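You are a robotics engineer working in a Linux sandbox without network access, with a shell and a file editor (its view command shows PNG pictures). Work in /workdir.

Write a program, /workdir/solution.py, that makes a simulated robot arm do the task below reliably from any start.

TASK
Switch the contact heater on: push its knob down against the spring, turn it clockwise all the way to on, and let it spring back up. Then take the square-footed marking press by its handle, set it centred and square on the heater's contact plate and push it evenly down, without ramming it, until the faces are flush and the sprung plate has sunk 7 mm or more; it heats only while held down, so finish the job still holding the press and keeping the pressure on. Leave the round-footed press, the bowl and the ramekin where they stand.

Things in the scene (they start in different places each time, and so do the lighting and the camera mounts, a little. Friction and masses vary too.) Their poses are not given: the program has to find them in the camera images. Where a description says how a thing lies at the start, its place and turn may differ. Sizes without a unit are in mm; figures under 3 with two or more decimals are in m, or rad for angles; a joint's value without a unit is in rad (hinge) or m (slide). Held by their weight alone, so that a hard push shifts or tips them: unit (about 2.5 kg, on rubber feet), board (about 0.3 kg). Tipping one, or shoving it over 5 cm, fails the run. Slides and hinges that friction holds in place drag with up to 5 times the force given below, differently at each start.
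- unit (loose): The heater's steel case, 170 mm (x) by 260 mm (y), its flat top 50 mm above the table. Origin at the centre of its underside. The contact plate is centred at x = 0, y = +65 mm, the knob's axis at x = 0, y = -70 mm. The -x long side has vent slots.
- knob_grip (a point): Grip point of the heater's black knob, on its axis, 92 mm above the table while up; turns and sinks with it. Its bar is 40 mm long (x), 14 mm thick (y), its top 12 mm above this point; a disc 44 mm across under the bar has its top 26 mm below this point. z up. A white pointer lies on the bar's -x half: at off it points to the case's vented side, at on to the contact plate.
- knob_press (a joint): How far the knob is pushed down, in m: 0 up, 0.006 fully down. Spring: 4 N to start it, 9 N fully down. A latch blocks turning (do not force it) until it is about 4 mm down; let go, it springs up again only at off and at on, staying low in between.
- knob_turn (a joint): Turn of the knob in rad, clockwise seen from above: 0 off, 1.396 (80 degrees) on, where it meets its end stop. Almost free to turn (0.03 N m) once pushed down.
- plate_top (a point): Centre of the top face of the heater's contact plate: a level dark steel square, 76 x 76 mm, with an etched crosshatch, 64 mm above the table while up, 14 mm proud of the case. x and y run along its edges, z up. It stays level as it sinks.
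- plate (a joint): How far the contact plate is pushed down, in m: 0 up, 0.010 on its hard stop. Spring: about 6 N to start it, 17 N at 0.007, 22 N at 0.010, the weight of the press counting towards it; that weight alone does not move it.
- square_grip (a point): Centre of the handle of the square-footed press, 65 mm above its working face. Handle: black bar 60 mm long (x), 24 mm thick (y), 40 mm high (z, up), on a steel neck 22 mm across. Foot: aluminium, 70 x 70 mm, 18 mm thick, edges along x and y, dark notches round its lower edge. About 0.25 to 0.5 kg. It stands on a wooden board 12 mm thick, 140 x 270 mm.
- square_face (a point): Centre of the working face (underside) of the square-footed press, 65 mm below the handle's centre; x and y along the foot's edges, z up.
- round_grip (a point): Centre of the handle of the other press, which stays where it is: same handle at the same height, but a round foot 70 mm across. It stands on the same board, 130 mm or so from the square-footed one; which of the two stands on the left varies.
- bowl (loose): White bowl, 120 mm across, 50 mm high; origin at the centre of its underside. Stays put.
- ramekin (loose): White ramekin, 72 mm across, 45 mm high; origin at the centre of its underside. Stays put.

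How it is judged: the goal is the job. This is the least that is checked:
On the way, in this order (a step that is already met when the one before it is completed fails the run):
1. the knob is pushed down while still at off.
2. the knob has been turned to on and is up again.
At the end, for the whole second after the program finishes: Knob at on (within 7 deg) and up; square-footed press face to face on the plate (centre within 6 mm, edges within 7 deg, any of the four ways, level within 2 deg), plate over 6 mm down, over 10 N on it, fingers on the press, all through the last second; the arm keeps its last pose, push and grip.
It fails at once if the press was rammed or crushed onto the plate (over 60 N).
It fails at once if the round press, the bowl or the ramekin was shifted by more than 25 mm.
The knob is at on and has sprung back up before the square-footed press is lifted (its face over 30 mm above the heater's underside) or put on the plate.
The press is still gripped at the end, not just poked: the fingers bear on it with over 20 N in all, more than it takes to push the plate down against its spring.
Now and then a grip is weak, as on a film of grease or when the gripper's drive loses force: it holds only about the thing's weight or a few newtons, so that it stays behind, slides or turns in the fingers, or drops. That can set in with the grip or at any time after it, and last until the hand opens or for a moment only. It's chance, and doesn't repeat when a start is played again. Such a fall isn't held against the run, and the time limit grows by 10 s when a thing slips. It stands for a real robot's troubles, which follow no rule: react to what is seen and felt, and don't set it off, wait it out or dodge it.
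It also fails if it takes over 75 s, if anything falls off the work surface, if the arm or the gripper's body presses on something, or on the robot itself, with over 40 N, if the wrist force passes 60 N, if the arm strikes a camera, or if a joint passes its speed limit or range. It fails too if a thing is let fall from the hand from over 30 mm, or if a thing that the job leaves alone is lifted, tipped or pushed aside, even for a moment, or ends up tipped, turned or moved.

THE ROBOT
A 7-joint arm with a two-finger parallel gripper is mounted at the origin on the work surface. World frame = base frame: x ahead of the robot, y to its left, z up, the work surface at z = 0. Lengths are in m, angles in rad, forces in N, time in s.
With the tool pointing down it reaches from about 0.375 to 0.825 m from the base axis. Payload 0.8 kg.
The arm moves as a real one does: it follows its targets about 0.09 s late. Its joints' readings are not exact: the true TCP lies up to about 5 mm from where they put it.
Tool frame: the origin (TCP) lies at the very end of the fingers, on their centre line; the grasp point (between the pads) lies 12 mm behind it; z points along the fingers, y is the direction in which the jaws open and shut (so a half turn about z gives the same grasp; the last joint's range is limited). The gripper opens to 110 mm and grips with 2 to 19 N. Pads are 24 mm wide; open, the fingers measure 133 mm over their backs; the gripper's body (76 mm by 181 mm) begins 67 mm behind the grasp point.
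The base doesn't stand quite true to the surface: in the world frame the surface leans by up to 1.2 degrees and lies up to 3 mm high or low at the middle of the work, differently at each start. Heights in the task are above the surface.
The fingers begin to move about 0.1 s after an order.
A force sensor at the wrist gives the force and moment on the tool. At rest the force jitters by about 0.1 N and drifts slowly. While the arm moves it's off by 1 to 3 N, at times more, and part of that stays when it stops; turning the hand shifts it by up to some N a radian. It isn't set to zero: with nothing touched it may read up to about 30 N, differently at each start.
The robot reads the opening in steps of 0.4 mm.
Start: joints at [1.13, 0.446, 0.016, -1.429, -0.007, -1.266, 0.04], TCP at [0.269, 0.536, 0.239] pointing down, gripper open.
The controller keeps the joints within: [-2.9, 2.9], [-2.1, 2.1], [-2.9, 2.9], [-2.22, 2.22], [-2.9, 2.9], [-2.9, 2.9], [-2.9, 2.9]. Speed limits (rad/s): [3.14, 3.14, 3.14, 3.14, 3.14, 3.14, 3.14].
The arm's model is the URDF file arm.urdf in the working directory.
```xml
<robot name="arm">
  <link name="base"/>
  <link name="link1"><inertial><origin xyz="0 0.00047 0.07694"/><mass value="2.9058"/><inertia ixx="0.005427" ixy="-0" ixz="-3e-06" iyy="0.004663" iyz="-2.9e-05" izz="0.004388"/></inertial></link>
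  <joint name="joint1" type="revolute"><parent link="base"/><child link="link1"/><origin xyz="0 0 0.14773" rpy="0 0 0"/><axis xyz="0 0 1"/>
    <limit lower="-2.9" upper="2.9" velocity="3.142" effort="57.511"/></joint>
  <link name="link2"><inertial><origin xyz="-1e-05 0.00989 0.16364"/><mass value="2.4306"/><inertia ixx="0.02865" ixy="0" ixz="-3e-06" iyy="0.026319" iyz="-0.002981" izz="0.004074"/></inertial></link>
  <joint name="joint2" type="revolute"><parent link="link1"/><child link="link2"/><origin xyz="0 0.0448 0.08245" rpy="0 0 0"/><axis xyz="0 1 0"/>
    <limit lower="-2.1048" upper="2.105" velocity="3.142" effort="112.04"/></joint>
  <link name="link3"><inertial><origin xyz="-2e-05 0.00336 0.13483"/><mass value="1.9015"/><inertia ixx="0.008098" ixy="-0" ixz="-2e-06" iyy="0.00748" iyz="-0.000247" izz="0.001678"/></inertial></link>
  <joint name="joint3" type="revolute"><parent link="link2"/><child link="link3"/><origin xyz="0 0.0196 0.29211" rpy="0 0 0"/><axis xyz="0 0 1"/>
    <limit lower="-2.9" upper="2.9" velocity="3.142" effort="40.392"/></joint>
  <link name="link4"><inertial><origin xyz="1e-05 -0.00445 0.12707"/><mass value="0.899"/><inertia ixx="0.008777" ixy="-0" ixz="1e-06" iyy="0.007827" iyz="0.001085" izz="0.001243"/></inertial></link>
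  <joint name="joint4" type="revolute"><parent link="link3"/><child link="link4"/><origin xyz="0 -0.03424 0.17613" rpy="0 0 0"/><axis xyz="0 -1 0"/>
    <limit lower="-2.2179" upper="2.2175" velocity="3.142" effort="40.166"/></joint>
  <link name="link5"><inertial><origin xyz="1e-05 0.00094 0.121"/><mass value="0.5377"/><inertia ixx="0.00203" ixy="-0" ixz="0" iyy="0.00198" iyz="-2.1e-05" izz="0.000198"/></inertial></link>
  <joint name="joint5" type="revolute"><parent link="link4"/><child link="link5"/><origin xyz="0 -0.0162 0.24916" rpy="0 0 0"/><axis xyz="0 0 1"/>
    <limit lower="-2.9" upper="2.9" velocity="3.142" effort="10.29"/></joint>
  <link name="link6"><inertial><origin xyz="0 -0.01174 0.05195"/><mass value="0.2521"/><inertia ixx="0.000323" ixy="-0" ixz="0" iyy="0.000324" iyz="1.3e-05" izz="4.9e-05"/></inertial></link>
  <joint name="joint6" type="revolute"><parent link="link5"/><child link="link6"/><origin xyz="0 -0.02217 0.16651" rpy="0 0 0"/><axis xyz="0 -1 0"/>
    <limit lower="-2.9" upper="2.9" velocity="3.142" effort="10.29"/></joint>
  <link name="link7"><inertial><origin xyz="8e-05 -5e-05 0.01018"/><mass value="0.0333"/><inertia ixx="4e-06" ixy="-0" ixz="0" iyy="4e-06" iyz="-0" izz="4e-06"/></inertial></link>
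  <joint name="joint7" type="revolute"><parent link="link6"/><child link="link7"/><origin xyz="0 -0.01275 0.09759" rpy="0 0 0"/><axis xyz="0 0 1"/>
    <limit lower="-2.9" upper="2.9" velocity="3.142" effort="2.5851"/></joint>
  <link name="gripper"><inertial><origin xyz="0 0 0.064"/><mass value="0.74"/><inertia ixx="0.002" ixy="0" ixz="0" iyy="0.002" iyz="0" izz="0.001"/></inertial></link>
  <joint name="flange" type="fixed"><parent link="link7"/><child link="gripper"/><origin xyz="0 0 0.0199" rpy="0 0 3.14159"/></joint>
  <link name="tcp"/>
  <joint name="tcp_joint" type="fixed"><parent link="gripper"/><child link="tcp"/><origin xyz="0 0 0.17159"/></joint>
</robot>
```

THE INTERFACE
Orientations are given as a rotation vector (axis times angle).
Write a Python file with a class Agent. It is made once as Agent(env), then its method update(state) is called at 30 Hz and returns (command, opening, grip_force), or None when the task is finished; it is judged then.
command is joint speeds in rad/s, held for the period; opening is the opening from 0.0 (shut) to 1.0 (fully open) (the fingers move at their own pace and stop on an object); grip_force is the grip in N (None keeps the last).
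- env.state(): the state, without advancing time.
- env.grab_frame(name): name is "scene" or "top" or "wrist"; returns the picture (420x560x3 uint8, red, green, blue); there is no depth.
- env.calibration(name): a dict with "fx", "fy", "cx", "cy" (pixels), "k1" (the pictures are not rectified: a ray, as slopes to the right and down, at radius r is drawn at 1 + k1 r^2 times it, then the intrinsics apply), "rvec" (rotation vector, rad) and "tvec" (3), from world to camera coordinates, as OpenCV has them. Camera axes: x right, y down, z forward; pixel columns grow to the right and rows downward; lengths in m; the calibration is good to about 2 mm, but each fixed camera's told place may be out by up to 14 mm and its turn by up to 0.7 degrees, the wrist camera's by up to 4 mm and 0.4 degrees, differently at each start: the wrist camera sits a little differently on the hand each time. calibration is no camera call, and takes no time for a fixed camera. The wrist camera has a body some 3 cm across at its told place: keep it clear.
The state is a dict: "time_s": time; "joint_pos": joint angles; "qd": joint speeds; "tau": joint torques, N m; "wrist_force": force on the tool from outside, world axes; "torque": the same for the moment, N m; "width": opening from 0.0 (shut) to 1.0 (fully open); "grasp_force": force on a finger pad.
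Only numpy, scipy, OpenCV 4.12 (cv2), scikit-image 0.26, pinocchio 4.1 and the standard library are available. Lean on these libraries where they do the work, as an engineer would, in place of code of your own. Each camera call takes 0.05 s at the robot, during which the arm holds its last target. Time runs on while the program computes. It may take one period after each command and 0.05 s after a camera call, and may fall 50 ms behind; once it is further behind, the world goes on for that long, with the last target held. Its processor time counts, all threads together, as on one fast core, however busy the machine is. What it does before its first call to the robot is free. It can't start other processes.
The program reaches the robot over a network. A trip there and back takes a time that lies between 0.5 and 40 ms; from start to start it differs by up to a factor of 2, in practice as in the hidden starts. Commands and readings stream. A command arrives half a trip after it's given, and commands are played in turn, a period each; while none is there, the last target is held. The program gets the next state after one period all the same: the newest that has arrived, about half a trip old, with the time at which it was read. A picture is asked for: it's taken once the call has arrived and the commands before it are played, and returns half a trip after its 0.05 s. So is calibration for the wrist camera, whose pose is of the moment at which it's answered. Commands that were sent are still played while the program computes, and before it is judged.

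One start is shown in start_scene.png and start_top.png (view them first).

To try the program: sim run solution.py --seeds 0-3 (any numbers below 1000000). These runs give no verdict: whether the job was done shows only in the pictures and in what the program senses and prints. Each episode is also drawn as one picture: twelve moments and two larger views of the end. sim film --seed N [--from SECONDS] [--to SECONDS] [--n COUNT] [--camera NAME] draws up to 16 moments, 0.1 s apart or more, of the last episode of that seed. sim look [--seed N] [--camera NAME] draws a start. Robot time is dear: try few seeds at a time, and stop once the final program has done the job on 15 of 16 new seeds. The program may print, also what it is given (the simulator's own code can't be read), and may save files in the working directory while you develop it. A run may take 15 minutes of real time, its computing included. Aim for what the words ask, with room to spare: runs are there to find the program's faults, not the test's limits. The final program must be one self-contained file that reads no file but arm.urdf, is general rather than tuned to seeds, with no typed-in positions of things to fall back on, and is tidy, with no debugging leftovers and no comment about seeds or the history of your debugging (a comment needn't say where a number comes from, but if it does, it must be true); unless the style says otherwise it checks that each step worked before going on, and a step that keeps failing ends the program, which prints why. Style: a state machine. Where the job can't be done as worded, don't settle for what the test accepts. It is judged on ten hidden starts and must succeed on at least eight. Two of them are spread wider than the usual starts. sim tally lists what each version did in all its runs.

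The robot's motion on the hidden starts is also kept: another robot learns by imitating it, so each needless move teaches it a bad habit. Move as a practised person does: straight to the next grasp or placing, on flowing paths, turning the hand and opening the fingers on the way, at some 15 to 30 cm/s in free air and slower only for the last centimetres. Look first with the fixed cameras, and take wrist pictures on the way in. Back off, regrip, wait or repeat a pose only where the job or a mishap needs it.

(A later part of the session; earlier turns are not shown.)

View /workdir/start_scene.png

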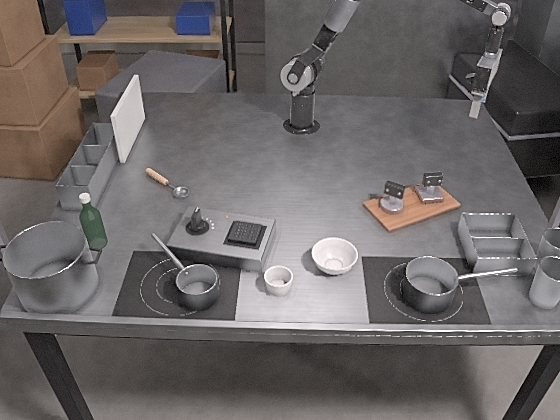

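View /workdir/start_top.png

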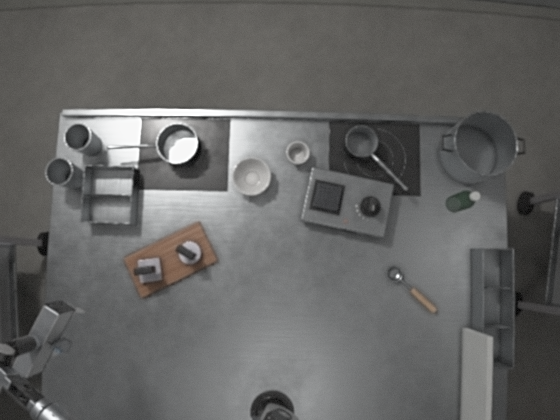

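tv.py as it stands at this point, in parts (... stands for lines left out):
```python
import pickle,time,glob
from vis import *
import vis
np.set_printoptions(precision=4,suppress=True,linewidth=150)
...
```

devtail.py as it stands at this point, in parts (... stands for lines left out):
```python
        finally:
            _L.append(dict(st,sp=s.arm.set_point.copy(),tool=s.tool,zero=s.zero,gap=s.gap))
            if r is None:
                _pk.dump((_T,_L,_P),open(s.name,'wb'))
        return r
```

```bash
cd /workdir; python - <<'E'
s=open('src.py').read()
def rep(a,b,n=1):
    global s
    assert s.count(a)>=1,a
    s=s.replace(a,b)
def between(a,b,new):
    global s
    i=s.index(a);j=s.index(b,i) if b else len(s)
    s=s[:i]+new+s[j:]
between('def heater_model','def press_model','''def heater_model(step, knob_turned=False, case=True):
    edges = [rectangle(*PLATE[:2], CASE_TOP, SURROUND, SURROUND, DARK, step),
             circle(*KNOB[:2], CASE_TOP, DIAL, DARK, step)]
    if case:
        edges.append(rectangle(0, 0, CASE_TOP, *(CASE - 0.002), ANY, 4 * step, 0.015))
    bar = (0.024, 0.044) if knob_turned else (0.042, 0.016)
    return Model(np.vstack(edges), [box(*PLATE[:2], CASE_TOP, PLATE[2], 0.080, 0.080),
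                                    box(*KNOB[:2], CASE_TOP, 0.066, 0.038, 0.038),
                                    box(*KNOB[:2], CASE_TOP, 0.105, *bar)])


''')
rep("CASE_TOP = 0.050\n","CASE, CASE_TOP = np.array([0.170, 0.260]), 0.050\n")
rep("box(0, 0, -0.150, -0.075, 0.080, 0.185)","box(0, 0, -0.150, -0.086, 0.046, 0.185)")
between('class View:','    def project','''class Camera:
    """A placed camera, with the (pose, boxes) of the things that screen its view."""

    def __init__(self, calibration, place, screens=()):
        c = calibration
        self.focal, self.centre, self.k1 = np.array([c["fx"], c["fy"]]), np.array([c["cx"], c["cy"]]), c["k1"]
        self.place, self.screens = place, list(screens)

''')
between('    def on_plane','    def visible','')
rep("self.camera[","self.place[")
rep("ray * self.K.diagonal()[:2] + self.K[:2, 2]","ray * self.focal + self.centre")
rep("np.array(self.light.shape[::-1]) - 5","PICTURE_SIZE - 5")
rep('Fit = namedtuple','PICTURE_SIZE = np.array([560, 420])\nFit = namedtuple')
rep('''    def strength(''','''
class View(Camera):
    """A camera's picture, in which shape models are searched for and fitted."""

    def __init__(self, image, calibration, place, screens=()):
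        super().__init__(calibration, place, screens)
        red, green, blue = cv2.split(cv2.GaussianBlur(image, (3, 3), 0.7).astype(np.float32) + 12)
        self.light = red + green + blue
        self.warmth = 3 * (red - blue) / self.light
        layers = ((self.light, 1 / cv2.blur(self.light, (13, 13))), (self.warmth, 1))
        self.slopes = cv2.merge([cv2.Sobel(layer, cv2.CV_32F, dx, 1 - dx, scale=0.125) * gain
                                 for layer, gain in layers for dx in (1, 0)])

    def strength(''')
rep(", reaches=(4, 3, 2, 2), anchor=None):",", reaches=(5, 3, 2, 2)):")
rep("deviation from anchor in","deviation from the guess in")
rep("        anchor = guess if anchor is None else anchor\n","")
rep("anchor[","guess[")
between('# ---------------------------------------------------------------- the job',None,open('/dev/stdin').read() if 0 else '')
open('head.py','w').write(s)
E
cat > job.py <<'E'
# ---------------------------------------------------------------- the job

KNOB_ON, KNOB_TRAVEL, KNOB_PUSH = 1.396, 0.006, 12.5
KNOB_BAR, HANDLE_BAR = 0.014, 0.024  # thickness between the pads
PLATE_PUSH, PLATE_DEPTH = 21.0, 0.0075
FIRM_GRIP = 13.0
FORCE_LIMIT = 38.0
SENSOR = np.array([0, 0, -0.172])  # the wrist's force sensor in the tool frame
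CLEARANCE = 0.022
MAX_VISITS = 5


class State(Enum):
    SURVEY = auto()
    REACH_KNOB = auto()
    GRIP_KNOB = auto()
    PUSH_KNOB = auto()
    TURN_KNOB = auto()
    RELEASE_KNOB = auto()
    REACH_PRESS = auto()
    GRIP_PRESS = auto()
    CARRY = auto()
    PUSH_PRESS = auto()
    CHECK_SEAT = auto()
    SET_DOWN = auto()
    REGRIP = auto()
    FIND_PRESS = auto()
    DONE = auto()
    FAILED = auto()


class Agent:
    """The state machine. Each state is a generator that yields once a period and returns the next state."""

    def __init__(self, env):
        self.env, self.arm = env, Arm()
        self.gap = FULL_GAP
        self.sense = self.zero = None  # the latest readings, and the wrench with nothing touched
        self.lens = self.mount = None  # the wrist camera's calibration and its pose in the tool frame
        self.heater = self.press = self.other_press = None  # where they stand
        self.held = None  # the gripped press in the tool frame
        self.knob_turn, self.knob_sink, self.felt_stop = 0.0, 0.0, False
        self.arrival = 0.0  # when the current crossing ends, on the arm's clock
        self.trouble = ""
        self.machine = self.run()

    def update(self, state):
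        self.sense = state
        if next(self.machine, State.DONE) is State.DONE:
            return None
        if np.linalg.norm(self.wrench[:3]) > FORCE_LIMIT:
            print("gave up: the hand has run into something")
            return None
        return self.arm.step(), self.gap / FULL_GAP, FULL_GRIP

    def run(self):
        self.arm.start(self.sense["joint_pos"])
        self.tare()
        state, visits = State.SURVEY, Counter()
        while state not in (State.DONE, State.FAILED):
            visits[state] += 1
            if visits[state] > MAX_VISITS:
                self.trouble, state = f"{state.name} keeps failing: {self.trouble}", State.FAILED
            else:
                trace(state, self.sense["time_s"])
                state = yield from getattr(self, state.name.lower())()
        print("done: the press is held down on the plate" if state is State.DONE else f"gave up: {self.trouble}")

    def mishap(self, what, then):
        self.trouble = what
        print(f"{self.sense['time_s']:.1f} s: {what}")
        return then

    # ------------------------------------------------------------ feeling

    @property
    def tool(self):
        return self.arm.forward(self.sense["joint_pos"])

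    @property
    def width(self):
        return self.sense["width"] * FULL_GAP

    @property
    def wrench(self):
        return np.r_[self.sense["wrist_force"], self.sense["torque"]] - self.zero

    def tare(self):
        self.zero = np.r_[self.sense["wrist_force"], self.sense["torque"]]

    def holding(self):
        return self.width > HANDLE_BAR - 0.005

    def firm(self):
        return self.sense["grasp_force"] > FIRM_GRIP

    def face_moment(self):
        """Tipping moment on the held press about the centre of its face."""
        lever = self.tool[:3, :3] @ (self.held[:3, 3] - SENSOR)
        return (self.wrench[3:] - np.cross(lever, self.wrench[:3]))[:2]

    # ------------------------------------------------------------ seeing

    def in_sight(self, model, T):
        """Whether the wrist camera would now see a good part of the model."""
        tool = self.tool
        camera = Camera(self.lens, tool @ self.mount, [(tool, finger_boxes(self.width))])
        return len(camera.visible(model, T)[0]) > 0.5 * len(model.edges)

    def wrist_view(self):
        """A wrist picture and the tool's pose at the moment it was taken."""
        image = self.env.grab_frame("wrist")
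        before, after = self.sense, self.env.state()
        tool = self.tool
        if after["time_s"] > before["time_s"]:
            path = CubicHermiteSpline(*([before[key], after[key]] for key in ("time_s", "joint_pos", "qd")))
            tool = self.arm.forward(path(max(before["time_s"], after["time_s"] - 0.05)))
        return View(image, self.lens, tool @ self.mount, [(tool, finger_boxes(self.width))]), tool

    def locate_heater(self, view, reach):
        turned, wide = self.knob_turn > 0.1, reach > 0.02
        guess = view.search(heater_model(0.012, turned), self.heater, reach,
                            np.radians([-3, 0, 3] if wide else [0]), min(0.0025, reach / 6))[1]
        fit = view.fit(heater_model(0.004, turned, case=False), guess,
                       [0.02, 0.02, 0.01, 0.004, 0.004, 0.1 if wide else 0.01])
        trace("heater", fit, view, heater_model(0.004, turned, case=False))
        found = fit.support > 0.65 and fit.count >= 25
        if found:
            self.heater = fit.pose
        return found

    def fit_press(self, view, guess, lean=0.004):
        """Refine a guess at the standing press, settling which way its handle lies."""
        score, guess = view.search(press_model(0.008), guess, 0.004, np.radians([-4, 0, 4, 86, 90, 94]), 0.002)
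        fit = view.fit(press_model(0.004, handle=False), guess, [0.02, 0.02, 0.006, lean, lean, 0.2])
        trace("press", fit, view, press_model(0.004))
        trace("score", score)
        found = score > 0.4 and fit.support > 0.7 and fit.count >= 25
        if found:
            self.press = fit.pose
        return found

    def locate_press(self, view, reach):
        turns = np.radians([-7, 0, 7] if reach > 0.01 else [0])
        return self.fit_press(view, view.search(press_model(0.008), self.press, reach, turns, min(0.0025, reach / 6))[1])

    def locate_held(self, view, tool):
        """Find the press in the fingers, and let it screen what lies behind it."""
        model, found = press_model(0.003, handle=False), False
        for slid in (0, 0.01, -0.01, 0.02, 0.03):
            guess = view.search(model, nudged(tool @ self.held, [0, 0, -slid, 0, 0, 0]), 0.004, [0], 0.001)[1]
            fit = view.fit(model, guess, [0.006, 0.006, 0.01, 0.004, 0.004, 0.03])
            trace("held", fit._replace(pose=np.linalg.inv(tool @ DOWN) @ fit.pose), view, model, fit.pose)
            found = fit.support > 0.75 and fit.count >= 25
            if found:
                self.held = np.linalg.inv(tool) @ fit.pose
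                break
        view.screens.append((tool @ self.held, PRESS_BOXES))
        return found

    def slid(self):
        """How far the handle's centre is from the grasp point."""
        return np.linalg.norm(apply(self.held, HANDLE) - [0, 0, -GRASP_DEPTH])

    def off_seat(self, press):
        """Distance and angle by which a press is off the plate's centre and edges."""
        relative = np.linalg.inv(self.heater @ pose(PLATE)) @ press
        trace("seat", Fit(relative, 0, 0))
        return np.linalg.norm(relative[:2, 3]), abs(wrap(yaw_of(relative), np.pi / 2))

    # ------------------------------------------------------------ goals

    def knob_grasp(self):
        point = apply(self.heater, KNOB - [0, 0, self.knob_sink])
        return point, self.arm.nearest_yaw(point, yaw_of(self.heater) - self.knob_turn, np.pi,
                                           self.knob_turn - KNOB_ON)

    def press_grasp(self):
        point = apply(self.press, HANDLE)
        return point, self.arm.nearest_yaw(point, yaw_of(self.press), np.pi)

    def placing(self, place, period):
        """TCP position and yaw that put the held press on a place."""
        held = DOWN @ self.held
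        yaw = self.arm.nearest_yaw(place[:3, 3], yaw_of(place) - yaw_of(held), period)
        return place[:3, 3] - pose(yaw=yaw)[:3, :3] @ held[:3, 3], yaw

    def seat(self):
        return self.placing(self.heater @ pose(PLATE), np.pi / 2)

    def tops(self):
        """Highest points of the knob, the round press and the square press."""
        return [apply(self.heater, KNOB + [0, 0, 0.012])] + [
            apply(T, HANDLE + [0, 0, 0.020]) for T in (self.other_press, self.press)]

    # ------------------------------------------------------------ moves

    def wait(self, seconds):
        for _ in range(round(seconds / DT)):
            yield

    def until(self, condition):
        """Let the planned strokes run until the condition holds or they are over."""
        while self.arm.strokes and not condition():
            yield

    def finish_strokes(self):
        yield from self.wait(self.arm.time_left() + 0.1)

    def give_way(self):
        """Yield sideways to forces on the fingers, so that nothing gets shoved."""
        self.arm.set_point[:2] += np.clip(0.001 * dead_zone(self.wrench[:2], 3.0), -0.01, 0.01) * DT

    def push(self, force, speed):
        """One period of pushing down towards a force."""
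        self.arm.set_point[2] -= np.clip(0.002 * (force - self.wrench[2]), -speed, speed) * DT

    def close_on(self, thickness):
        """Close the fingers; whether they hold a bar of that thickness firmly."""
        self.gap, steady = 0.0, 0
        for _ in range(round(1.0 / DT)):
            last = self.width
            yield
            self.give_way()
            steady = steady + 1 if abs(self.width - last) < 0.0005 and self.sense["grasp_force"] > 0.5 else 0
            if steady >= (2 if self.firm() else 5):
                break
        return abs(self.width - thickness) < 0.004 and self.firm()

    def let_go(self, thickness):
        self.gap = thickness + 0.032
        for _ in range(round(0.6 / DT)):
            if self.width > thickness + 0.006:
                break
            yield

    def head_for(self, point, yaw):
        """Set off, empty-handed, for just above a grasp."""
        self.arrival = self.arm.travel(point[:2], point[2] + 0.045, yaw,
                                       lambda xy: clear_height(xy, self.tops(), 0.03, 0.1))

    def steer(self, point, yaw, seconds):
        """Bend the current move towards a better known goal; returns the time that this takes at least."""
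        least = max(stroke_time(np.linalg.norm(point[:2] - self.arm.goal[:2])),
                    stroke_time(yaw - self.arm.goal[5], TURN_RATE))
        self.arm.stroke(max(seconds, least), xy=point[:2], yaw=yaw)
        return least

    def home_in(self, grasp, visible, locate, reach, thickness):
        """Refine a grasp in wrist pictures on the way in and go down to it; returns what went wrong, if anything."""
        yield from self.until(lambda: self.arm.clock > self.arrival - 0.42 and visible())
        for _ in range(3):
            if locate(self.wrist_view()[0], reach):
                break
            yield from self.wait(0.25)
        else:
            return "it can't be made out in the wrist picture"
        yield
        point, yaw = grasp()
        delay = max(0.0, self.arrival - self.arm.clock - 0.2, self.steer(point, yaw, 0.45) - 0.3)
        self.arm.stroke(0.85, delay, z=point[2] - GRASP_DEPTH)
        yield from self.wait(delay + 0.25)
        self.tare()
        if locate(self.wrist_view()[0], 0.006):
            point, yaw = grasp()
            self.steer(point, yaw, 0.4)
            self.arm.stroke(0.45, z=point[2] - GRASP_DEPTH)
        self.gap = thickness + 0.014
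        yield from self.until(lambda: self.wrench[2] > 8)
        if self.arm.strokes:
            self.arm.halt()
            self.gap = thickness + 0.032
            self.arm.stroke(0.5, z=self.tool[2, 3] + 0.03)
            yield from self.finish_strokes()
            return "the fingers met something on the way down"
        yield
        self.tare()
        return None

    # ------------------------------------------------------------ states

    def survey(self):
        if self.mount is None:
            self.lens = self.env.calibration("wrist")
            told = np.linalg.inv(self.tool) @ camera_pose(self.lens)
            self.mount = calibrate_mount(self.env.grab_frame("wrist"), self.lens, told, self.width)
        for name in ("top", "scene"):
            calibration = self.env.calibration(name)
            view = View(self.env.grab_frame(name), calibration, camera_pose(calibration))
            if self.heater is None:
                self.heater = find_heater(view)
            if self.press is None:
                self.press, self.other_press = find_presses(view) or (None, None)
            if self.heater is not None and self.press is not None:
                return State.REACH_KNOB
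        yield
        return self.mishap("the fixed cameras don't show the heater and both presses", State.SURVEY)

    def reach_knob(self):
        self.gap = KNOB_BAR + 0.038
        self.head_for(*self.knob_grasp())
        before, outline = self.heater, heater_model(0.012)
        fault = yield from self.home_in(self.knob_grasp, lambda: self.in_sight(outline, self.heater),
                                        self.locate_heater, 0.04, KNOB_BAR)
        # The fixed camera's error is much the same at the board as at the heater.
        shift = np.r_[self.heater[:2, 3] - before[:2, 3], 0, 0, 0, 0]
        self.press, self.other_press = nudged(self.press, shift), nudged(self.other_press, shift)
        return self.mishap(f"knob: {fault}", State.REACH_KNOB) if fault else State.GRIP_KNOB

    def grip_knob(self):
        self.felt_stop = False
        if (yield from self.close_on(KNOB_BAR)):
            return State.PUSH_KNOB
        yield from self.let_go(KNOB_BAR)
        if self.trouble.startswith("no firm grip"):
            return self.mishap("still no firm grip on the knob", State.RELEASE_KNOB)
        return self.mishap("no firm grip on the knob", State.GRIP_KNOB)

    def push_knob(self):
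        top = self.tool[2, 3] + self.knob_sink
        for _ in range(round(3 / DT)):
            sunk = top - self.tool[2, 3]
            if self.wrench[2] > KNOB_PUSH - 2 and sunk > KNOB_TRAVEL - 0.0015:
                return State.TURN_KNOB
            if sunk > KNOB_TRAVEL + 0.006:
                break
            self.push(KNOB_PUSH + 3, 0.025)
            self.give_way()
            yield
        return self.mishap("the knob didn't go down to its stop", State.RELEASE_KNOB)

    def turn_knob(self):
        yaw, left = self.arm.goal[5], KNOB_ON - self.knob_turn
        height, drag = self.tool[2, 3], self.wrench[5]
        duration = stroke_time(left, 1.3)
        self.arm.stroke(duration, yaw=yaw - left + 0.025)
        self.arm.stroke(1.0, max(0.0, duration - 0.35), yaw=yaw - left - 0.12)
        while self.arm.strokes:
            self.push(KNOB_PUSH, 0.008)
            self.give_way()
            yield
            near_stop = wrap(yaw_of(self.tool) - yaw + left) < 0.1
            if not near_stop:
                drag += 0.25 * (self.wrench[5] - drag)
            if self.wrench[5] - drag > (0.12 if near_stop else 0.3):
                self.felt_stop = near_stop and self.width < KNOB_BAR + 0.001
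                break
            if height - self.tool[2, 3] > 0.006 or self.width > KNOB_BAR + 0.003:
                break
        self.arm.halt()
        self.knob_turn += wrap(yaw - yaw_of(self.tool))
        return State.RELEASE_KNOB if self.felt_stop else self.mishap("the knob's end stop wasn't felt", State.RELEASE_KNOB)

    def release_knob(self):
        self.arm.stroke(0.3, z=self.arm.goal[2] + KNOB_TRAVEL)
        yield from self.let_go(KNOB_BAR)
        self.gap = HANDLE_BAR + 0.032
        self.head_for(*(self.press_grasp() if self.felt_stop else self.knob_grasp()))
        yield from self.until(lambda: self.tool[2, 3] > self.tops()[0][2])
        view = self.wrist_view()[0]
        self.locate_heater(view, 0.006)
        reading = read_knob(view, self.heater)
        self.knob_turn, self.knob_sink = reading or (self.knob_turn, 0.0 if self.felt_stop else KNOB_TRAVEL)
        if self.knob_turn > KNOB_ON - 0.09 and self.knob_sink < (0.0045 if self.felt_stop else 0.0025):
            if not self.felt_stop:
                self.arm.halt()
            return State.REACH_PRESS
        self.arm.halt()
        self.knob_turn = np.clip(self.knob_turn, 0, KNOB_ON)
        return self.mishap(f"the knob is at {np.degrees(self.knob_turn):.0f} degrees, "
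                           f"{1000 * self.knob_sink:.0f} mm down", State.REACH_KNOB)

    def reach_press(self):
        self.gap = HANDLE_BAR + 0.032
        if not self.arm.strokes:
            self.head_for(*self.press_grasp())
        outline = press_model(0.008, handle=False)
        fault = yield from self.home_in(self.press_grasp, lambda: self.in_sight(outline, self.press),
                                        self.locate_press, 0.028, HANDLE_BAR)
        return self.mishap(f"press: {fault}", State.FIND_PRESS) if fault else State.GRIP_PRESS

    def grip_press(self):
        gripped = yield from self.close_on(HANDLE_BAR)
        self.held = np.linalg.inv(self.tool) @ self.press
        if not gripped:
            return self.mishap("no firm grip on the handle", State.REGRIP if self.holding() else State.FIND_PRESS)
        distance, angle = self.off_seat(self.press)
        return State.PUSH_PRESS if distance < 0.003 and angle < 0.05 else State.CARRY

    def carry(self):
        point, yaw = self.seat()
        start, hang = self.arm.goal, self.held[2, 3]

        def floor(xy):
            over = hang + clear_height(xy, self.tops()[:2], 0.05, point[2] - hang + CLEARANCE - 0.004)
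            return np.minimum(over, start[2] + 0.012 + 2.5 * np.linalg.norm(xy - start[:2], axis=1))

        def near():
            return self.arm.clock > self.arrival - 0.42

        self.arrival = self.arm.travel(point[:2], point[2] + CLEARANCE, yaw, floor)
        checks = (lambda: self.tool[2, 3] > start[2] + 0.008 or not self.firm(), near, lambda: self.arm.time_left() < 0.15)
        for due in checks:
            yield from self.until(lambda: due() or not self.holding())
            if not self.holding():
                here = self.tool[:2, 3]
                if np.linalg.norm(here - start[:2]) > 0.02:
                    self.press[:2, 3] = here
                return self.mishap("the press is out of the fingers", State.FIND_PRESS)
            view, tool = self.wrist_view()
            self.locate_held(view, tool)
            if due is checks[0]:
                if self.slid() > 0.006 or not self.firm():
                    return self.mishap("the press slips in the fingers", State.SET_DOWN)
            else:
                self.locate_heater(view, 0.012)
                point, yaw = self.seat()
                self.steer(point, yaw, 0.35)
                if self.slid() > 0.006:
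                    self.arm.stroke(0.3, z=point[2] + CLEARANCE)
            yield
        self.tare()
        self.arm.stroke(0.4, z=point[2] + 0.002)
        yield from self.until(lambda: self.arm.time_left() < 0.12 or self.wrench[2] > 4)
        return State.PUSH_PRESS

    def push_press(self):
        plate, expected = apply(self.heater, PLATE), self.seat()[0][2]
        touch, steady = None, 0
        for _ in range(round(5 / DT)):
            force, height, moment = self.wrench[2], self.tool[2, 3], self.face_moment()
            if touch is None and force > 5:
                touch = height
            depth = 0.0 if touch is None else touch - height
            if self.slid() > 0.008 and force > 2:
                return self.mishap("the press has slipped in the fingers", State.REGRIP)
            if expected - height > (0.02 if force > 12 else 0.012) or not self.holding() or not self.firm():
                return self.mishap("the fingers slide on the handle", State.REGRIP)
            down = force > PLATE_PUSH + 4 or force > PLATE_PUSH - 0.7 and depth > PLATE_DEPTH
            steady = steady + 1 if down else 0
            if steady >= 3 and np.linalg.norm(moment) < 0.015 * force:
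                return State.CHECK_SEAT
            self.push(PLATE_PUSH if down else PLATE_PUSH + (2.5 if depth > PLATE_DEPTH else 5), 0.028)
            # The arm bends under the load: keep the face centred, and let it lie flat.
            if not self.arm.strokes and np.linalg.norm(self.wrench[:2]) < 10:
                off = plate[:2] - (self.tool @ self.held)[:2, 3]
                self.arm.set_point[:2] += np.clip(4 * off, -0.012, 0.012) * DT
            if touch is not None:
                self.arm.set_point[3:5] = np.clip(self.arm.set_point[3:5] + 0.06 * dead_zone(moment, 0.12) * DT,
                                                  -0.04, 0.04)
            yield
        return self.mishap("the press doesn't go down evenly", State.REGRIP)

    def check_seat(self):
        view, tool = self.wrist_view()
        seen = self.locate_held(view, tool) and self.locate_heater(view, 0.004)
        distance, angle = self.off_seat(tool @ self.held)
        yield from self.wait(0.15)
        if self.wrench[2] < PLATE_PUSH - 2.5 or not self.firm():
            return self.mishap("the push has fallen off", State.REGRIP)
        if seen and (distance > 0.0035 or angle > 0.07):
            return self.mishap(f"the press is {1000 * distance:.1f} mm and {np.degrees(angle):.1f} degrees off",
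                               State.REGRIP)
        return State.DONE

    def set_down(self):
        """Put a slipping press back where it was taken from."""
        self.arm.halt()
        point, yaw = self.placing(self.press, np.pi)
        self.steer(point, yaw, 0.3)
        self.arm.stroke(stroke_time(self.arm.goal[2] - point[2], 0.08), z=point[2] + 0.001)
        yield from self.finish_strokes()
        self.tare()
        for _ in range(round(0.25 / DT)):
            if self.wrench[2] > 1.5:
                break
            self.push(8, 0.015)
            yield
        return State.REGRIP if self.holding() else State.FIND_PRESS

    def regrip(self):
        """Ease off, open the fingers round the standing press and centre them on its handle again."""
        self.arm.halt()
        for _ in range(round(1.0 / DT)):
            if self.wrench[2] < 7:
                break
            self.push(-10, 0.03)
            yield
        if self.off_seat(self.tool @ self.held)[0] < 0.02:
            self.press = pose([*(self.tool @ self.held)[:2, 3], apply(self.heater, PLATE)[2]], yaw_of(self.tool @ self.held))
        yield from self.let_go(HANDLE_BAR)
        self.arm.stroke(0.4, z=self.press_grasp()[0][2] - GRASP_DEPTH, tilt=(0, 0))
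        yield from self.finish_strokes()
        if not self.locate_press(self.wrist_view()[0], 0.012):
            return self.mishap("the press isn't between the fingers", State.FIND_PRESS)
        point, yaw = self.press_grasp()
        self.gap = HANDLE_BAR + 0.014
        self.steer(point, yaw, 0.25)
        self.arm.stroke(0.25, z=point[2] - GRASP_DEPTH)
        yield from self.finish_strokes()
        self.tare()
        return State.GRIP_PRESS

    def find_press(self):
        """Look from above for a press that was lost near its last known place."""
        self.arm.halt()
        self.gap = FULL_GAP
        centre, model = self.press[:2, 3].copy(), press_model(0.008)
        for height, reach in ((0.18, 1), (0.27, 2)):
            yaw = self.arm.goal[5]
            self.arm.travel(centre - 0.03 * np.array([np.cos(yaw), np.sin(yaw)]), height, yaw,
                            lambda xy: clear_height(xy, self.tops(), 0.05, 0.1))
            yield from self.finish_strokes()
            view, found = self.wrist_view()[0], []
            for tile in product(range(-reach, reach + 1), repeat=2):
                spot = centre + 0.06 * np.array(tile)
                for z in self.resting_heights(spot):
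                    found.append(view.search(model, pose([*spot, z]), 0.03, np.radians(np.arange(0, 180, 10)), 0.003))
            found.sort(key=lambda f: -f[0])
            for _, guess in found[:4]:
                if np.linalg.norm(guess[:2, 3] - self.other_press[:2, 3]) > 0.04 and self.fit_press(view, guess, 0.05):
                    return State.REACH_PRESS
        return self.mishap("the square-footed press isn't standing anywhere near where it was lost", State.FAILED)

    def resting_heights(self, spot):
        """Heights at which a press might stand near a spot: on the table or board, the case or the plate."""
        local = apply(np.linalg.inv(self.heater), [*spot, 0])[:2]
        outside = (np.abs(local) - CASE / 2).max()
        levels = ((BOARD_TOP / 2, outside > -0.01), (CASE_TOP, outside < 0.03),
                  (PLATE[2], np.abs(local - PLATE[:2]).max() < 0.07))
        return [self.heater[2, 3] + z for z, possible in levels if possible]
E
python - <<'E'
s=open('head.py').read()
s=s.replace('''class Arm:''','''def clear_height(xy, tops, radius, base):
    """Height along a path at which something of that radius passes safely over the given tops."""
    z = np.full(len(xy), base)
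    for top in tops:
        gap = np.linalg.norm(xy - top[:2], axis=1) - 0.038 - radius
        z = np.maximum(z, top[2] + CLEARANCE - 3 * np.maximum(gap, 0))
    return z


class Arm:''').replace("WRIST_RANGE = 2.65\n","WRIST_RANGE = 2.65\nCLEARANCE = 0.022\n")
open('src.py','w').write(s+open('job.py').read().replace("CLEARANCE = 0.022\n",""))
E
rm head.py job.py ctl.py vis.py; sed -i "s/^from vis import \*/from dev import *\nfrom scipy.spatial.transform import Rotation/; s/^import vis/import dev as vis/" tv.py
sed -i "s/_pk.dump((_T,_L,_P),open(s.name,'wb'))/_pk.dump((_T,_L,_P),open(s.name,'wb')); print(s.name)/" devtail.py
sh mk.sh; sim run dev.py --seeds 2-7; python rep.py t 6
```

```text
seed 2: ran (18.65 s)
  peaks (forces smoothed over 0.04 s; joint_speed as a share of its limit): {'wrist_N': 20.08, 'joint_speed': 0.39}
  printed:
    12.9 s: the press is 4.8 mm and 0.0 degrees off
    done: the press is held down on the plate
    logs/1799217808327351703.pkl
seed 3: ran (15.69 s)
  peaks (forces smoothed over 0.04 s; joint_speed as a share of its limit): {'wrist_N': 18.91, 'joint_speed': 0.39}
  printed:
    done: the press is held down on the plate
    logs/1799217808332289347.pkl
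seed 4: ran (37.99 s)
  peaks (forces smoothed over 0.04 s; joint_speed as a share of its limit): {'wrist_N': 19.79, 'joint_speed': 0.62}
  printed:
    13.4 s: the press is 4.2 mm and 0.2 degrees off
    18.8 s: the press is 3.8 mm and 0.4 degrees off
    24.2 s: the press is 4.2 mm and 0.1 degrees off
    29.6 s: the press is 3.6 mm and 0.1 degrees off
    34.8 s: the press is 3.7 mm and 0.1 degrees off
    gave up: GRIP_PRESS keeps failing: the press is 3.7 mm and 0.1 degrees off
    logs/1799217808331682556.pkl
seed 5: ran (19.18 s)
  peaks (forces smoothed over 0.04 s; joint_speed as a share of its limit): {'wrist_N': 19.68, 'joint_speed': 0.41}
  printed:
    13.6 s: the press is 3.7 mm and 0.4 degrees off
    done: the press is held down on the plate
    logs/1799217808352175825.pkl
seed 6: ran (31.36 s)
  peaks (forces smoothed over 0.04 s; joint_speed as a share of its limit): {'wrist_N': 19.5, 'joint_speed': 0.39}
  printed:
    16.1 s: the press is 4.7 mm and 0.1 degrees off
    21.5 s: the press is 3.7 mm and 0.4 degrees off
    25.8 s: the press is 3.7 mm and 0.1 degrees off
    done: the press is held down on the plate
    logs/1799217863945356840.pkl
seed 7: ran (15.79 s)
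  peaks (forces smoothed over 0.04 s; joint_speed as a share of its limit): {'wrist_N': 18.97, 'joint_speed': 0.39}
  printed:
    done: the press is held down on the plate
    logs/1799217887418819067.pkl
seed 2 drawn, picture: /workdir/pics/film_26_2.png
seed 3 drawn, picture: /workdir/pics/film_26_3.png
seed 4 drawn, picture: /workdir/pics/film_26_4.png
seed 5 drawn, picture: /workdir/pics/film_26_5.png
seed 6 drawn, picture: /workdir/pics/film_26_6.png
seed 7 drawn, picture: /workdir/pics/film_26_7.png
6 run
== 2
0.00 SURVEY 
0.00   mount [-2.3, 1.5, -0.1, 0.1, -0.0, -0.0] sup 0.84 n 64
0.00   coarse heater [0.68 0.35 0.33]
0.00   coarse press [0.72 0.64 0.6  0.7 ]
0.00 REACH_KNOB 
1.70   heater [446.2, 188.2, 0.7, -13.5, -0.0, -0.1] sup 0.99 n 136
2.19   heater [444.5, 189.3, 0.9, -13.2, -0.0, 0.0] sup 0.98 n 102
2.91 GRIP_KNOB 
3.24 PUSH_KNOB 
3.77 TURN_KNOB 
5.34 RELEASE_KNOB 
5.97   heater [443.5, 189.6, 2.9, -13.4, -0.0, 0.1] sup 0.99 n 68
5.97   pointer 83.0 0.003 0.3926
5.97 REACH_PRESS 
7.26   press [472.1, -170.5, -5.9, 71.7, -0.0, 0.0] sup 0.91 n 57
7.26   score 0.5379
7.74   press [471.6, -166.7, 2.0, 72.0, -0.0, 0.0] sup 0.96 n 57
7.74   score 0.6773
8.46 GRIP_PRESS 
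8.79   seat [110.2, -405.0, -64.0, 85.5, 0.1, 0.0] sup 0.00 n 0
8.79 CARRY 
9.12   held [-0.7, -0.4, -52.5, -179.7, -0.0, 0.0] sup 1.00 n 50
10.61   held [2.8, -0.2, -55.6, -179.7, -0.1, 0.0] sup 0.79 n 52
10.61   heater [443.9, 190.9, 1.1, -13.4, 0.0, 0.2] sup 1.00 n 58
11.26   held [3.3, -0.5, -54.3, -179.8, -0.1, 0.0] sup 0.87 n 52
11.26   heater [444.5, 189.7, 1.7, -13.4, 0.0, 0.2] sup 1.00 n 85
11.65 PUSH_PRESS 
12.68 CHECK_SEAT 
12.68   held [-0.4, -0.6, -51.7, -179.8, -0.1, 0.0] sup 1.00 n 49
12.68   heater [444.5, 189.8, 2.2, -13.3, -0.0, 0.2] sup 1.00 n 85
12.68   seat [1.2, 4.7, -13.8, 90.0, -0.1, -0.2] sup 0.00 n 0
12.87 REGRIP 
13.53   seat [-3.5, -0.2, -4.7, 89.9, 0.4, 0.4] sup 0.00 n 0
14.23   press [454.5, 253.2, 60.7, 76.0, -0.0, -0.0] sup 0.88 n 49
14.23   score 0.5331
14.62 GRIP_PRESS 
14.95   seat [-4.8, -0.8, -5.7, 89.3, 0.2, -0.0] sup 0.00 n 0
14.95 CARRY 
15.28   held [0.1, -0.1, -56.4, 180.0, 0.2, 0.2] sup 0.98 n 51
15.37   held [0.5, -0.5, -55.0, -179.9, 0.2, 0.2] sup 0.98 n 50
15.37   heater [444.9, 189.9, 2.0, -13.3, 0.0, 0.2] sup 1.00 n 98
15.65   held [0.0, -0.6, -56.8, -179.8, 0.2, 0.2] sup 1.00 n 50
15.65   heater [444.6, 189.7, 1.9, -13.4, 0.0, 0.2] sup 1.00 n 85
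16.03 PUSH_PRESS 
17.17 CHECK_SEAT 
17.17   held [1.3, -0.6, -54.5, 179.8, 0.2, 0.1] sup 1.00 n 51
17.17   heater [444.5, 189.8, 2.1, -13.3, 0.0, 0.2] sup 1.00 n 87
17.17   seat [0.9, -0.1, -14.3, 89.7, -0.1, -0.2] sup 0.00 n 0
== 3
0.00 SURVEY 
0.00   mount [0.7, 0.7, 3.3, 0.1, 0.0, 0.0] sup 0.94 n 64
0.00   coarse heater [0.69 0.33 0.31]
0.00   coarse press [0.69 0.6  0.6  0.7 ]
0.00 REACH_KNOB 
1.70   heater [571.0, 252.6, 1.9, -13.4, 0.0, -0.2] sup 1.00 n 142
2.22   heater [569.9, 252.0, 2.3, -13.4, 0.2, -0.2] sup 1.00 n 101
2.90 GRIP_KNOB 
3.23 PUSH_KNOB 
3.80 TURN_KNOB 
5.40 RELEASE_KNOB 
6.03   heater [568.5, 252.2, 1.7, -13.5, 0.2, -0.3] sup 1.00 n 66
6.03   pointer 82.0 0.001 0.8122
6.03 REACH_PRESS 
7.12   press [537.7, -66.3, 11.4, 162.3, -0.0, -0.0] sup 0.98 n 59
7.12   score 0.6624
7.64   press [536.7, -65.3, 11.3, 162.3, -0.0, -0.0] sup 0.98 n 57
7.64   score 0.735
8.36 GRIP_PRESS 
8.69   seat [43.0, -381.2, -56.0, 175.7, 0.2, -0.4] sup 0.00 n 0
8.69 CARRY 
9.03   held [-0.1, -0.9, -53.2, -179.5, -0.1, -0.0] sup 0.98 n 49
10.34   held [4.2, -0.8, -52.4, -180.0, -0.1, -0.0] sup 0.78 n 51
10.34   heater [570.6, 251.9, 2.5, -13.4, 0.3, -0.3] sup 1.00 n 78
11.03   held [4.0, -1.0, -53.5, 179.9, -0.1, -0.0] sup 0.86 n 51
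11.03   heater [571.7, 251.7, 2.1, -13.4, 0.3, -0.4] sup 1.00 n 86
11.41 PUSH_PRESS 
13.24 CHECK_SEAT 
13.24   held [0.5, -0.8, -51.6, -179.8, -0.1, -0.1] sup 1.00 n 49
13.24   heater [571.6, 251.7, 2.0, -13.4, 0.4, -0.4] sup 0.99 n 95
13.24   seat [-4.2, -0.5, -12.1, -179.8, 0.3, -0.3] sup 0.00 n 0
13.43 REGRIP 
14.22   seat [-11.4, -6.3, -2.4, -179.8, -0.9, 0.6] sup 0.00 n 0
14.93   press [573.7, 311.7, 62.9, 167.1, 0.0, -0.0] sup 1.00 n 48
14.93   score 0.5671
15.31 GRIP_PRESS 
15.64   seat [-12.2, -6.6, -2.8, -179.5, 0.4, -0.4] sup 0.00 n 0
15.64 CARRY 
15.94   held [-0.2, -0.7, -54.0, -180.0, -0.0, 0.0] sup 0.94 n 49
16.02   held [-0.3, -0.7, -54.1, -179.9, -0.0, 0.0] sup 0.94 n 49
16.02   heater [571.5, 251.8, 2.1, -13.4, 0.4, -0.4] sup 1.00 n 89
16.31   held [3.5, -1.0, -55.5, 179.9, -0.0, 0.0] sup 0.87 n 52
16.31   heater [571.7, 251.6, 2.0, -13.4, 0.4, -0.5] sup 1.00 n 83
16.70 PUSH_PRESS 
18.57 CHECK_SEAT 
18.57   held [0.0, -0.6, -53.2, -179.9, -0.0, -0.0] sup 1.00 n 49
18.57   heater [571.6, 251.7, 2.1, -13.4, 0.4, -0.5] sup 0.99 n 95
18.57   seat [-3.7, -0.7, -12.4, -179.6, 0.6, -0.1] sup 0.00 n 0
18.75 REGRIP 
19.55   seat [-10.3, -7.0, -2.6, -179.6, -0.5, 0.9] sup 0.00 n 0
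20.25   press [574.9, 309.9, 62.8, 167.4, 0.0, -0.0] sup 1.00 n 48
20.25   score 0.6172
20.63 GRIP_PRESS 
20.97   seat [-10.7, -8.1, -2.9, -179.3, 0.5, -0.5] sup 0.00 n 0
20.97 CARRY 
21.27   held [-0.5, -0.7, -53.9, -179.8, -0.0, 0.0] sup 0.94 n 49
21.35   held [-0.5, -0.7, -53.9, -179.8, -0.0, 0.0] sup 0.94 n 49
21.35   heater [571.5, 251.8, 2.2, -13.4, 0.5, -0.5] sup 1.00 n 88
21.60   held [3.5, -1.0, -54.8, 180.0, -0.0, 0.0] sup 0.86 n 51
21.60   heater [571.5, 251.6, 2.2, -13.4, 0.5, -0.5] sup 1.00 n 84
21.98 PUSH_PRESS 
23.98 CHECK_SEAT 
23.98   held [-0.2, -0.7, -53.0, -179.9, -0.0, 0.0] sup 1.00 n 49
23.98   heater [571.5, 251.7, 2.2, -13.3, 0.5, -0.5] sup 0.99 n 95
23.98   seat [-4.1, -0.8, -12.4, -179.9, 0.6, -0.2] sup 0.00 n 0
24.17 REGRIP 
24.97   seat [-10.6, -6.8, -2.7, -179.9, -0.5, 0.8] sup 0.00 n 0
25.67   press [574.3, 311.1, 63.0, 167.3, 0.0, -0.0] sup 0.96 n 47
25.67   score 0.5362
26.05 GRIP_PRESS 
26.38   seat [-11.5, -7.2, -2.7, -179.4, 0.5, -0.5] sup 0.00 n 0
26.38 CARRY 
26.68   held [-0.4, -0.7, -54.1, -179.9, -0.0, 0.1] sup 0.94 n 49
26.77   held [-0.5, -0.7, -54.3, -179.8, -0.0, 0.0] sup 0.94 n 49
26.77   heater [571.4, 251.8, 2.2, -13.4, 0.5, -0.6] sup 1.00 n 89
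27.02   held [3.4, -1.0, -55.3, 180.0, -0.0, 0.0] sup 0.86 n 51
27.02   heater [571.8, 251.7, 2.1, -13.4, 0.5, -0.6] sup 1.00 n 84
27.41 PUSH_PRESS 
29.38 CHECK_SEAT 
29.38   held [-0.1, -0.8, -53.1, -179.9, -0.0, 0.0] sup 1.00 n 49
29.38   heater [571.5, 251.6, 2.2, -13.4, 0.6, -0.6] sup 1.00 n 95
29.38   seat [-3.6, -0.6, -12.0, -179.9, 0.6, -0.2] sup 0.00 n 0
29.56 REGRIP 
30.32   seat [-9.6, -6.1, -2.9, -179.9, -0.5, 0.7] sup 0.00 n 0
31.02   press [575.7, 311.3, 63.1, 167.3, 0.0, -0.0] sup 1.00 n 48
31.02   score 0.5316
31.41 GRIP_PRESS 
31.74   seat [-10.4, -6.6, -2.6, -179.3, 0.6, -0.6] sup 0.00 n 0
31.74 CARRY 
32.04   held [-1.0, -0.7, -54.2, -179.8, -0.1, 0.0] sup 0.94 n 48
32.12   held [-1.1, -0.7, -54.4, -179.8, -0.1, 0.0] sup 0.94 n 48
32.12   heater [571.4, 251.7, 2.2, -13.4, 0.6, -0.6] sup 0.99 n 89
32.38   held [2.8, -1.1, -55.5, -179.9, -0.1, 0.0] sup 0.84 n 51
32.38   heater [571.4, 251.6, 2.1, -13.4, 0.6, -0.6] sup 1.00 n 83
32.76 PUSH_PRESS 
34.62 CHECK_SEAT 
34.62   held [-0.8, -0.8, -53.3, -179.8, -0.1, 0.0] sup 1.00 n 48
34.62   heater [571.4, 251.6, 2.2, -13.4, 0.6, -0.6] sup 1.00 n 95
34.62   seat [-3.6, -0.5, -12.0, -179.9, 0.8, -0.3] sup 0.00 n 0
34.81 REGRIP 
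35.61   seat [-10.7, -7.3, -2.4, -179.9, -0.4, 0.7] sup 0.00 n 0
36.31   press [574.4, 310.5, 62.9, 167.4, 0.0, -0.0] sup 0.98 n 47
36.31   score 0.5611
== 4
0.00 SURVEY 
0.00   mount [1.0, 1.0, -0.9, -0.1, -0.0, -0.0] sup 0.80 n 64
0.00   coarse heater [0.68 0.38 0.37]
0.00   coarse press [0.66 0.58 0.6  0.69]
0.00 REACH_KNOB 
3.47   heater [490.9, -292.1, -4.7, 3.5, -0.1, 0.1] sup 1.00 n 136
3.95   heater [490.5, -292.1, -5.0, 3.7, -0.2, 0.1] sup 0.96 n 104
4.67 GRIP_KNOB 
5.00 PUSH_KNOB 
5.53 TURN_KNOB 
7.13 RELEASE_KNOB 
7.77   heater [490.3, -292.6, -4.5, 3.5, -0.3, 0.1] sup 0.99 n 68
7.77   pointer 78.0 0.002 0.8083
7.77 REACH_PRESS 
9.46   press [523.2, 77.9, 6.6, 174.1, 0.0, -0.0] sup 1.00 n 42
9.46   score 0.533
9.97   press [523.1, 77.2, 5.3, 173.6, 0.0, -0.0] sup 0.98 n 56
9.97   score 0.71
10.66 GRIP_PRESS 
10.99   seat [55.3, 302.1, -54.9, 170.1, -0.2, 0.1] sup 0.00 n 0
10.99 CARRY 
11.32   held [-0.4, 0.1, -52.7, -180.0, -0.1, -0.0] sup 1.00 n 49
12.44   held [-1.3, -0.2, -54.8, 180.0, -0.1, -0.0] sup 1.00 n 49
12.44   heater [492.2, -292.7, -4.9, 3.6, -0.3, 0.1] sup 0.98 n 81
12.76   held [-1.2, -0.2, -54.7, 180.0, -0.1, -0.0] sup 1.00 n 49
12.76   heater [491.8, -292.2, -4.4, 3.6, -0.4, 0.1] sup 0.99 n 86
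13.14 PUSH_PRESS 
14.21 CHECK_SEAT 
14.21   held [-0.6, 0.3, -52.5, 180.0, -0.1, -0.0] sup 1.00 n 49
14.21   heater [492.0, -291.9, -4.1, 3.6, -0.4, 0.2] sup 0.98 n 93
14.21   seat [1.5, -0.7, -13.3, -180.0, 0.1, 0.5] sup 0.00 n 0
== 5
0.00 SURVEY 
0.00   mount [3.5, 1.5, 2.5, 0.2, 0.0, -0.0] sup 0.81 n 64
0.00   coarse heater [0.64 0.33 0.3 ]
0.00   coarse press [0.67 0.58 0.59 0.69]
0.00 REACH_KNOB 
2.70   heater [461.8, -105.2, -0.9, -6.5, -0.0, 0.1] sup 0.99 n 137
3.22   heater [461.5, -105.2, -2.1, -6.4, 0.0, 0.2] sup 0.97 n 102
3.91 GRIP_KNOB 
4.24 PUSH_KNOB 
4.78 TURN_KNOB 
6.41 RELEASE_KNOB 
7.04   heater [459.9, -105.2, -0.7, -6.9, 0.0, 0.2] sup 1.00 n 66
7.04   pointer 82.0 0.003 0.6152
7.04 REACH_PRESS 
8.36   press [452.9, 138.8, 11.5, 148.1, -0.0, 0.0] sup 1.00 n 42
8.36   score 0.551
8.84   press [453.7, 137.9, 12.1, 147.7, -0.0, -0.0] sup 0.84 n 56
8.84   score 0.7407
9.56 GRIP_PRESS 
9.89   seat [-35.5, 175.5, -52.0, 154.6, 0.1, 0.2] sup 0.00 n 0
9.89 CARRY 
10.22   held [-0.4, -0.3, -53.4, -179.9, -0.1, 0.0] sup 0.98 n 49
10.88   held [-0.7, -0.6, -52.9, -179.9, -0.1, 0.0] sup 0.81 n 48
10.88   heater [462.4, -105.6, -0.7, -6.5, 0.1, 0.4] sup 1.00 n 113
11.19   held [3.6, -0.7, -54.9, -179.8, -0.1, 0.0] sup 0.86 n 51
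11.19   heater [462.2, -105.2, -1.1, -6.5, 0.2, 0.4] sup 1.00 n 87
11.57 PUSH_PRESS 
13.38 CHECK_SEAT 
13.38   held [-0.4, -0.6, -53.9, -179.2, -0.1, -0.0] sup 0.94 n 48
13.38   heater [462.1, -104.8, -0.8, -6.5, 0.2, 0.5] sup 1.00 n 93
13.38   seat [-3.7, -0.2, -12.4, -179.6, 0.6, 0.0] sup 0.00 n 0
13.56 REGRIP 
14.19   seat [-15.8, -0.3, -3.4, -179.6, -0.9, 0.0] sup 0.00 n 0
14.89   press [452.8, -38.5, 61.4, 172.6, 0.0, -0.0] sup 0.77 n 48
14.89   score 0.6259
15.28 GRIP_PRESS 
15.61   seat [-17.0, 0.3, -2.4, 179.2, 0.2, 0.4] sup 0.00 n 0
15.61 CARRY 
15.91   held [-1.3, -0.5, -54.0, -179.3, -0.1, -0.1] sup 0.96 n 48
16.00   held [-1.5, -0.6, -55.0, -179.2, -0.1, -0.1] sup 0.94 n 48
16.00   heater [462.1, -104.9, -0.9, -6.6, 0.2, 0.5] sup 1.00 n 93
16.28   held [2.8, -0.4, -55.5, -179.7, -0.1, -0.1] sup 0.82 n 51
16.28   heater [462.0, -105.0, -1.0, -6.5, 0.2, 0.5] sup 1.00 n 83
16.67 PUSH_PRESS 
17.70 CHECK_SEAT 
17.70   held [-1.8, -0.4, -54.3, -179.4, -0.1, -0.1] sup 0.94 n 47
17.70   heater [462.0, -104.8, -0.9, -6.6, 0.2, 0.5] sup 1.00 n 92
17.70   seat [-2.4, 0.4, -12.5, -179.5, 0.9, 0.2] sup 0.00 n 0
== 6
0.00 SURVEY 
0.00   mount [0.0, 1.8, -2.8, 0.0, 0.0, 0.0] sup 0.86 n 64
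0.00   coarse heater [0.67 0.32 0.3 ]
0.00   coarse press [0.68 0.61 0.6  0.69]
0.00 REACH_KNOB 
3.37   heater [464.5, -280.3, 3.9, 17.0, 0.1, 0.1] sup 1.00 n 136
3.88   heater [464.0, -280.6, 3.8, 17.1, 0.2, 0.2] sup 0.99 n 102
4.58 GRIP_KNOB 
4.91 PUSH_KNOB 
5.44 TURN_KNOB 
7.04 RELEASE_KNOB 
7.67   heater [462.7, -281.5, 3.3, 17.0, 0.3, 0.2] sup 1.00 n 69
7.67   pointer 82.0 0.002 0.8882
7.67 REACH_PRESS 
9.79   press [630.2, 162.9, 13.7, 100.8, -0.0, 0.0] sup 1.00 n 37
9.79   score 0.6285
10.28   press [630.9, 163.3, 11.8, 100.4, 0.0, 0.0] sup 1.00 n 58
10.28   score 0.6533
10.99 GRIP_PRESS 
11.32   seat [290.8, 311.3, -55.0, 83.4, 0.1, -0.3] sup 0.00 n 0
11.32 CARRY 
11.69   held [-0.6, -1.5, -54.4, -179.7, 0.0, 0.1] sup 1.00 n 49
13.41   held [-1.3, -1.1, -54.7, -179.7, -0.0, 0.1] sup 0.82 n 49
13.41   heater [464.2, -281.8, 3.3, 17.0, 0.3, 0.2] sup 1.00 n 82
13.89   held [3.9, -1.3, -54.0, 179.9, -0.0, 0.1] sup 0.79 n 52
13.89   heater [463.6, -281.2, 3.5, 17.0, 0.3, 0.2] sup 1.00 n 85
14.28 PUSH_PRESS 
15.94 CHECK_SEAT 
15.94   held [-0.4, -1.2, -53.8, -180.0, -0.0, 0.1] sup 1.00 n 50
15.94   heater [463.6, -281.1, 3.9, 17.1, 0.3, 0.2] sup 1.00 n 86
15.94   seat [-0.1, 4.7, -11.2, 90.1, 0.1, -0.0] sup 0.00 n 0
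16.12 REGRIP 
16.76   seat [-6.5, 11.7, -2.6, 90.1, -0.8, 1.0] sup 0.00 n 0
17.46   press [434.6, -208.9, 65.6, 107.2, 0.0, 0.0] sup 0.87 n 47
17.46   score 0.5654
17.85 GRIP_PRESS 
18.18   seat [-6.9, 12.8, -2.6, 90.1, 0.2, -0.3] sup 0.00 n 0
18.18 CARRY 
18.48   held [-0.6, -1.0, -54.2, 179.9, -0.0, 0.0] sup 1.00 n 50
18.57   held [-0.7, -1.0, -54.2, -179.9, -0.0, 0.0] sup 1.00 n 50
18.57   heater [463.7, -281.0, 3.5, 17.0, 0.3, 0.2] sup 1.00 n 78
18.82   held [3.5, -1.4, -56.4, 179.7, -0.0, 0.0] sup 0.83 n 52
18.82   heater [463.7, -281.1, 3.5, 17.0, 0.3, 0.2] sup 1.00 n 82
19.20 PUSH_PRESS 
21.33 CHECK_SEAT 
21.33   held [-0.3, -1.1, -53.3, 179.9, -0.0, 0.0] sup 1.00 n 50
21.33   heater [463.6, -281.1, 3.9, 17.1, 0.3, 0.3] sup 1.00 n 85
21.33   seat [0.1, 3.7, -11.8, 90.4, 0.5, -0.0] sup 0.00 n 0
21.52 REGRIP 
22.18   seat [-7.7, 10.2, -2.7, 90.4, -0.4, 1.1] sup 0.00 n 0
22.88   press [433.8, -210.8, 65.2, 107.9, 0.1, -0.0] sup 0.94 n 47
22.88   score 0.5345
23.27 GRIP_PRESS 
23.60   seat [-8.2, 11.2, -3.1, 90.8, 0.3, -0.3] sup 0.00 n 0
23.60 CARRY 
23.90   held [-1.7, -1.1, -53.7, 179.8, -0.0, 0.1] sup 1.00 n 48
23.98   held [2.7, -1.1, -53.6, 179.7, -0.0, 0.0] sup 0.90 n 52
23.98   heater [463.7, -280.9, 3.6, 17.0, 0.3, 0.3] sup 1.00 n 79
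24.23   held [2.4, -1.5, -56.0, 179.7, -0.0, 0.0] sup 0.79 n 52
24.23   heater [463.6, -281.1, 3.5, 17.0, 0.3, 0.3] sup 1.00 n 82
24.62 PUSH_PRESS 
25.62 CHECK_SEAT 
25.62   held [-1.6, -1.5, -53.1, 179.7, -0.0, 0.0] sup 1.00 n 48
25.62   heater [463.6, -281.1, 3.8, 17.1, 0.3, 0.3] sup 1.00 n 85
25.62   seat [1.6, 3.3, -12.0, 90.1, 0.6, -0.5] sup 0.00 n 0
25.81 REGRIP 
26.44   seat [-3.0, 7.2, -3.3, 90.1, 0.1, 0.1] sup 0.00 n 0
27.14   press [438.3, -212.5, 65.6, 107.5, 0.0, -0.0] sup 0.91 n 46
27.14   score 0.6274
27.52 GRIP_PRESS 
27.86   seat [-4.5, 8.3, -2.6, 90.5, 0.3, -0.3] sup 0.00 n 0
27.86 CARRY 
28.16   held [-0.8, -1.1, -54.2, 179.8, -0.1, 0.1] sup 1.00 n 50
28.24   held [-0.9, -1.0, -54.7, 179.8, -0.1, 0.1] sup 1.00 n 50
28.24   heater [463.7, -281.0, 3.7, 17.0, 0.3, 0.3] sup 1.00 n 80
28.49   held [3.0, -1.5, -56.6, 179.9, -0.1, 0.1] sup 0.81 n 52
28.49   heater [463.7, -281.1, 3.7, 17.0, 0.3, 0.3] sup 1.00 n 82
28.88 PUSH_PRESS 
29.88 CHECK_SEAT 
29.88   held [-0.9, -1.5, -54.1, -180.0, -0.1, 0.1] sup 1.00 n 48
29.88   heater [463.6, -281.0, 3.9, 17.1, 0.3, 0.3] sup 1.00 n 85
29.88   seat [1.5, 3.1, -12.2, 90.1, 0.6, -0.4] sup 0.00 n 0
== 7
0.00 SURVEY 
0.00   mount [0.1, -0.2, -0.3, -0.1, 0.0, -0.0] sup 0.92 n 64
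0.00   coarse heater [0.67 0.35 0.35]
0.00   coarse press [0.68 0.6  0.63 0.71]
0.00 REACH_KNOB 
3.37   heater [498.2, -277.7, -2.3, -8.5, -0.0, 0.2] sup 1.00 n 137
3.85   heater [497.5, -277.7, -2.9, -8.4, 0.0, 0.3] sup 0.98 n 103
4.57 GRIP_KNOB 
4.90 PUSH_KNOB 
5.43 TURN_KNOB 
7.03 RELEASE_KNOB 
7.67   heater [496.7, -277.8, -2.2, -8.6, 0.0, 0.4] sup 1.00 n 69
7.67   pointer 81.0 0.003 0.8782
7.67 REACH_PRESS 
9.53   press [434.1, 107.9, 14.9, 84.6, -0.0, -0.0] sup 1.00 n 32
9.53   score 0.4498
10.01   press [435.3, 108.8, 12.8, 85.0, -0.0, -0.0] sup 0.96 n 55
10.01   score 0.6178
10.72 GRIP_PRESS 
11.06   seat [-118.6, 308.1, -51.4, 93.6, 0.3, -0.0] sup 0.00 n 0
11.06 CARRY 
11.39   held [-0.5, -0.5, -54.5, -179.6, -0.0, 0.0] sup 1.00 n 50
12.57   held [-1.0, -0.8, -56.3, -179.5, -0.0, 0.0] sup 0.80 n 49
12.57   heater [498.7, -277.6, -2.0, -8.7, 0.0, 0.4] sup 1.00 n 92
12.89   held [-1.0, -0.3, -55.6, -179.6, -0.0, 0.0] sup 0.98 n 50
12.89   heater [498.0, -277.6, -2.6, -8.7, 0.0, 0.4] sup 1.00 n 80
13.28 PUSH_PRESS 
14.31 CHECK_SEAT 
14.31   held [-0.8, -0.9, -54.7, -179.7, -0.0, 0.0] sup 1.00 n 48
14.31   heater [497.9, -277.6, -2.4, -8.6, 0.0, 0.4] sup 1.00 n 85
14.31   seat [1.1, -0.8, -12.4, 89.8, 0.6, -0.6] sup 0.00 n 0
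```

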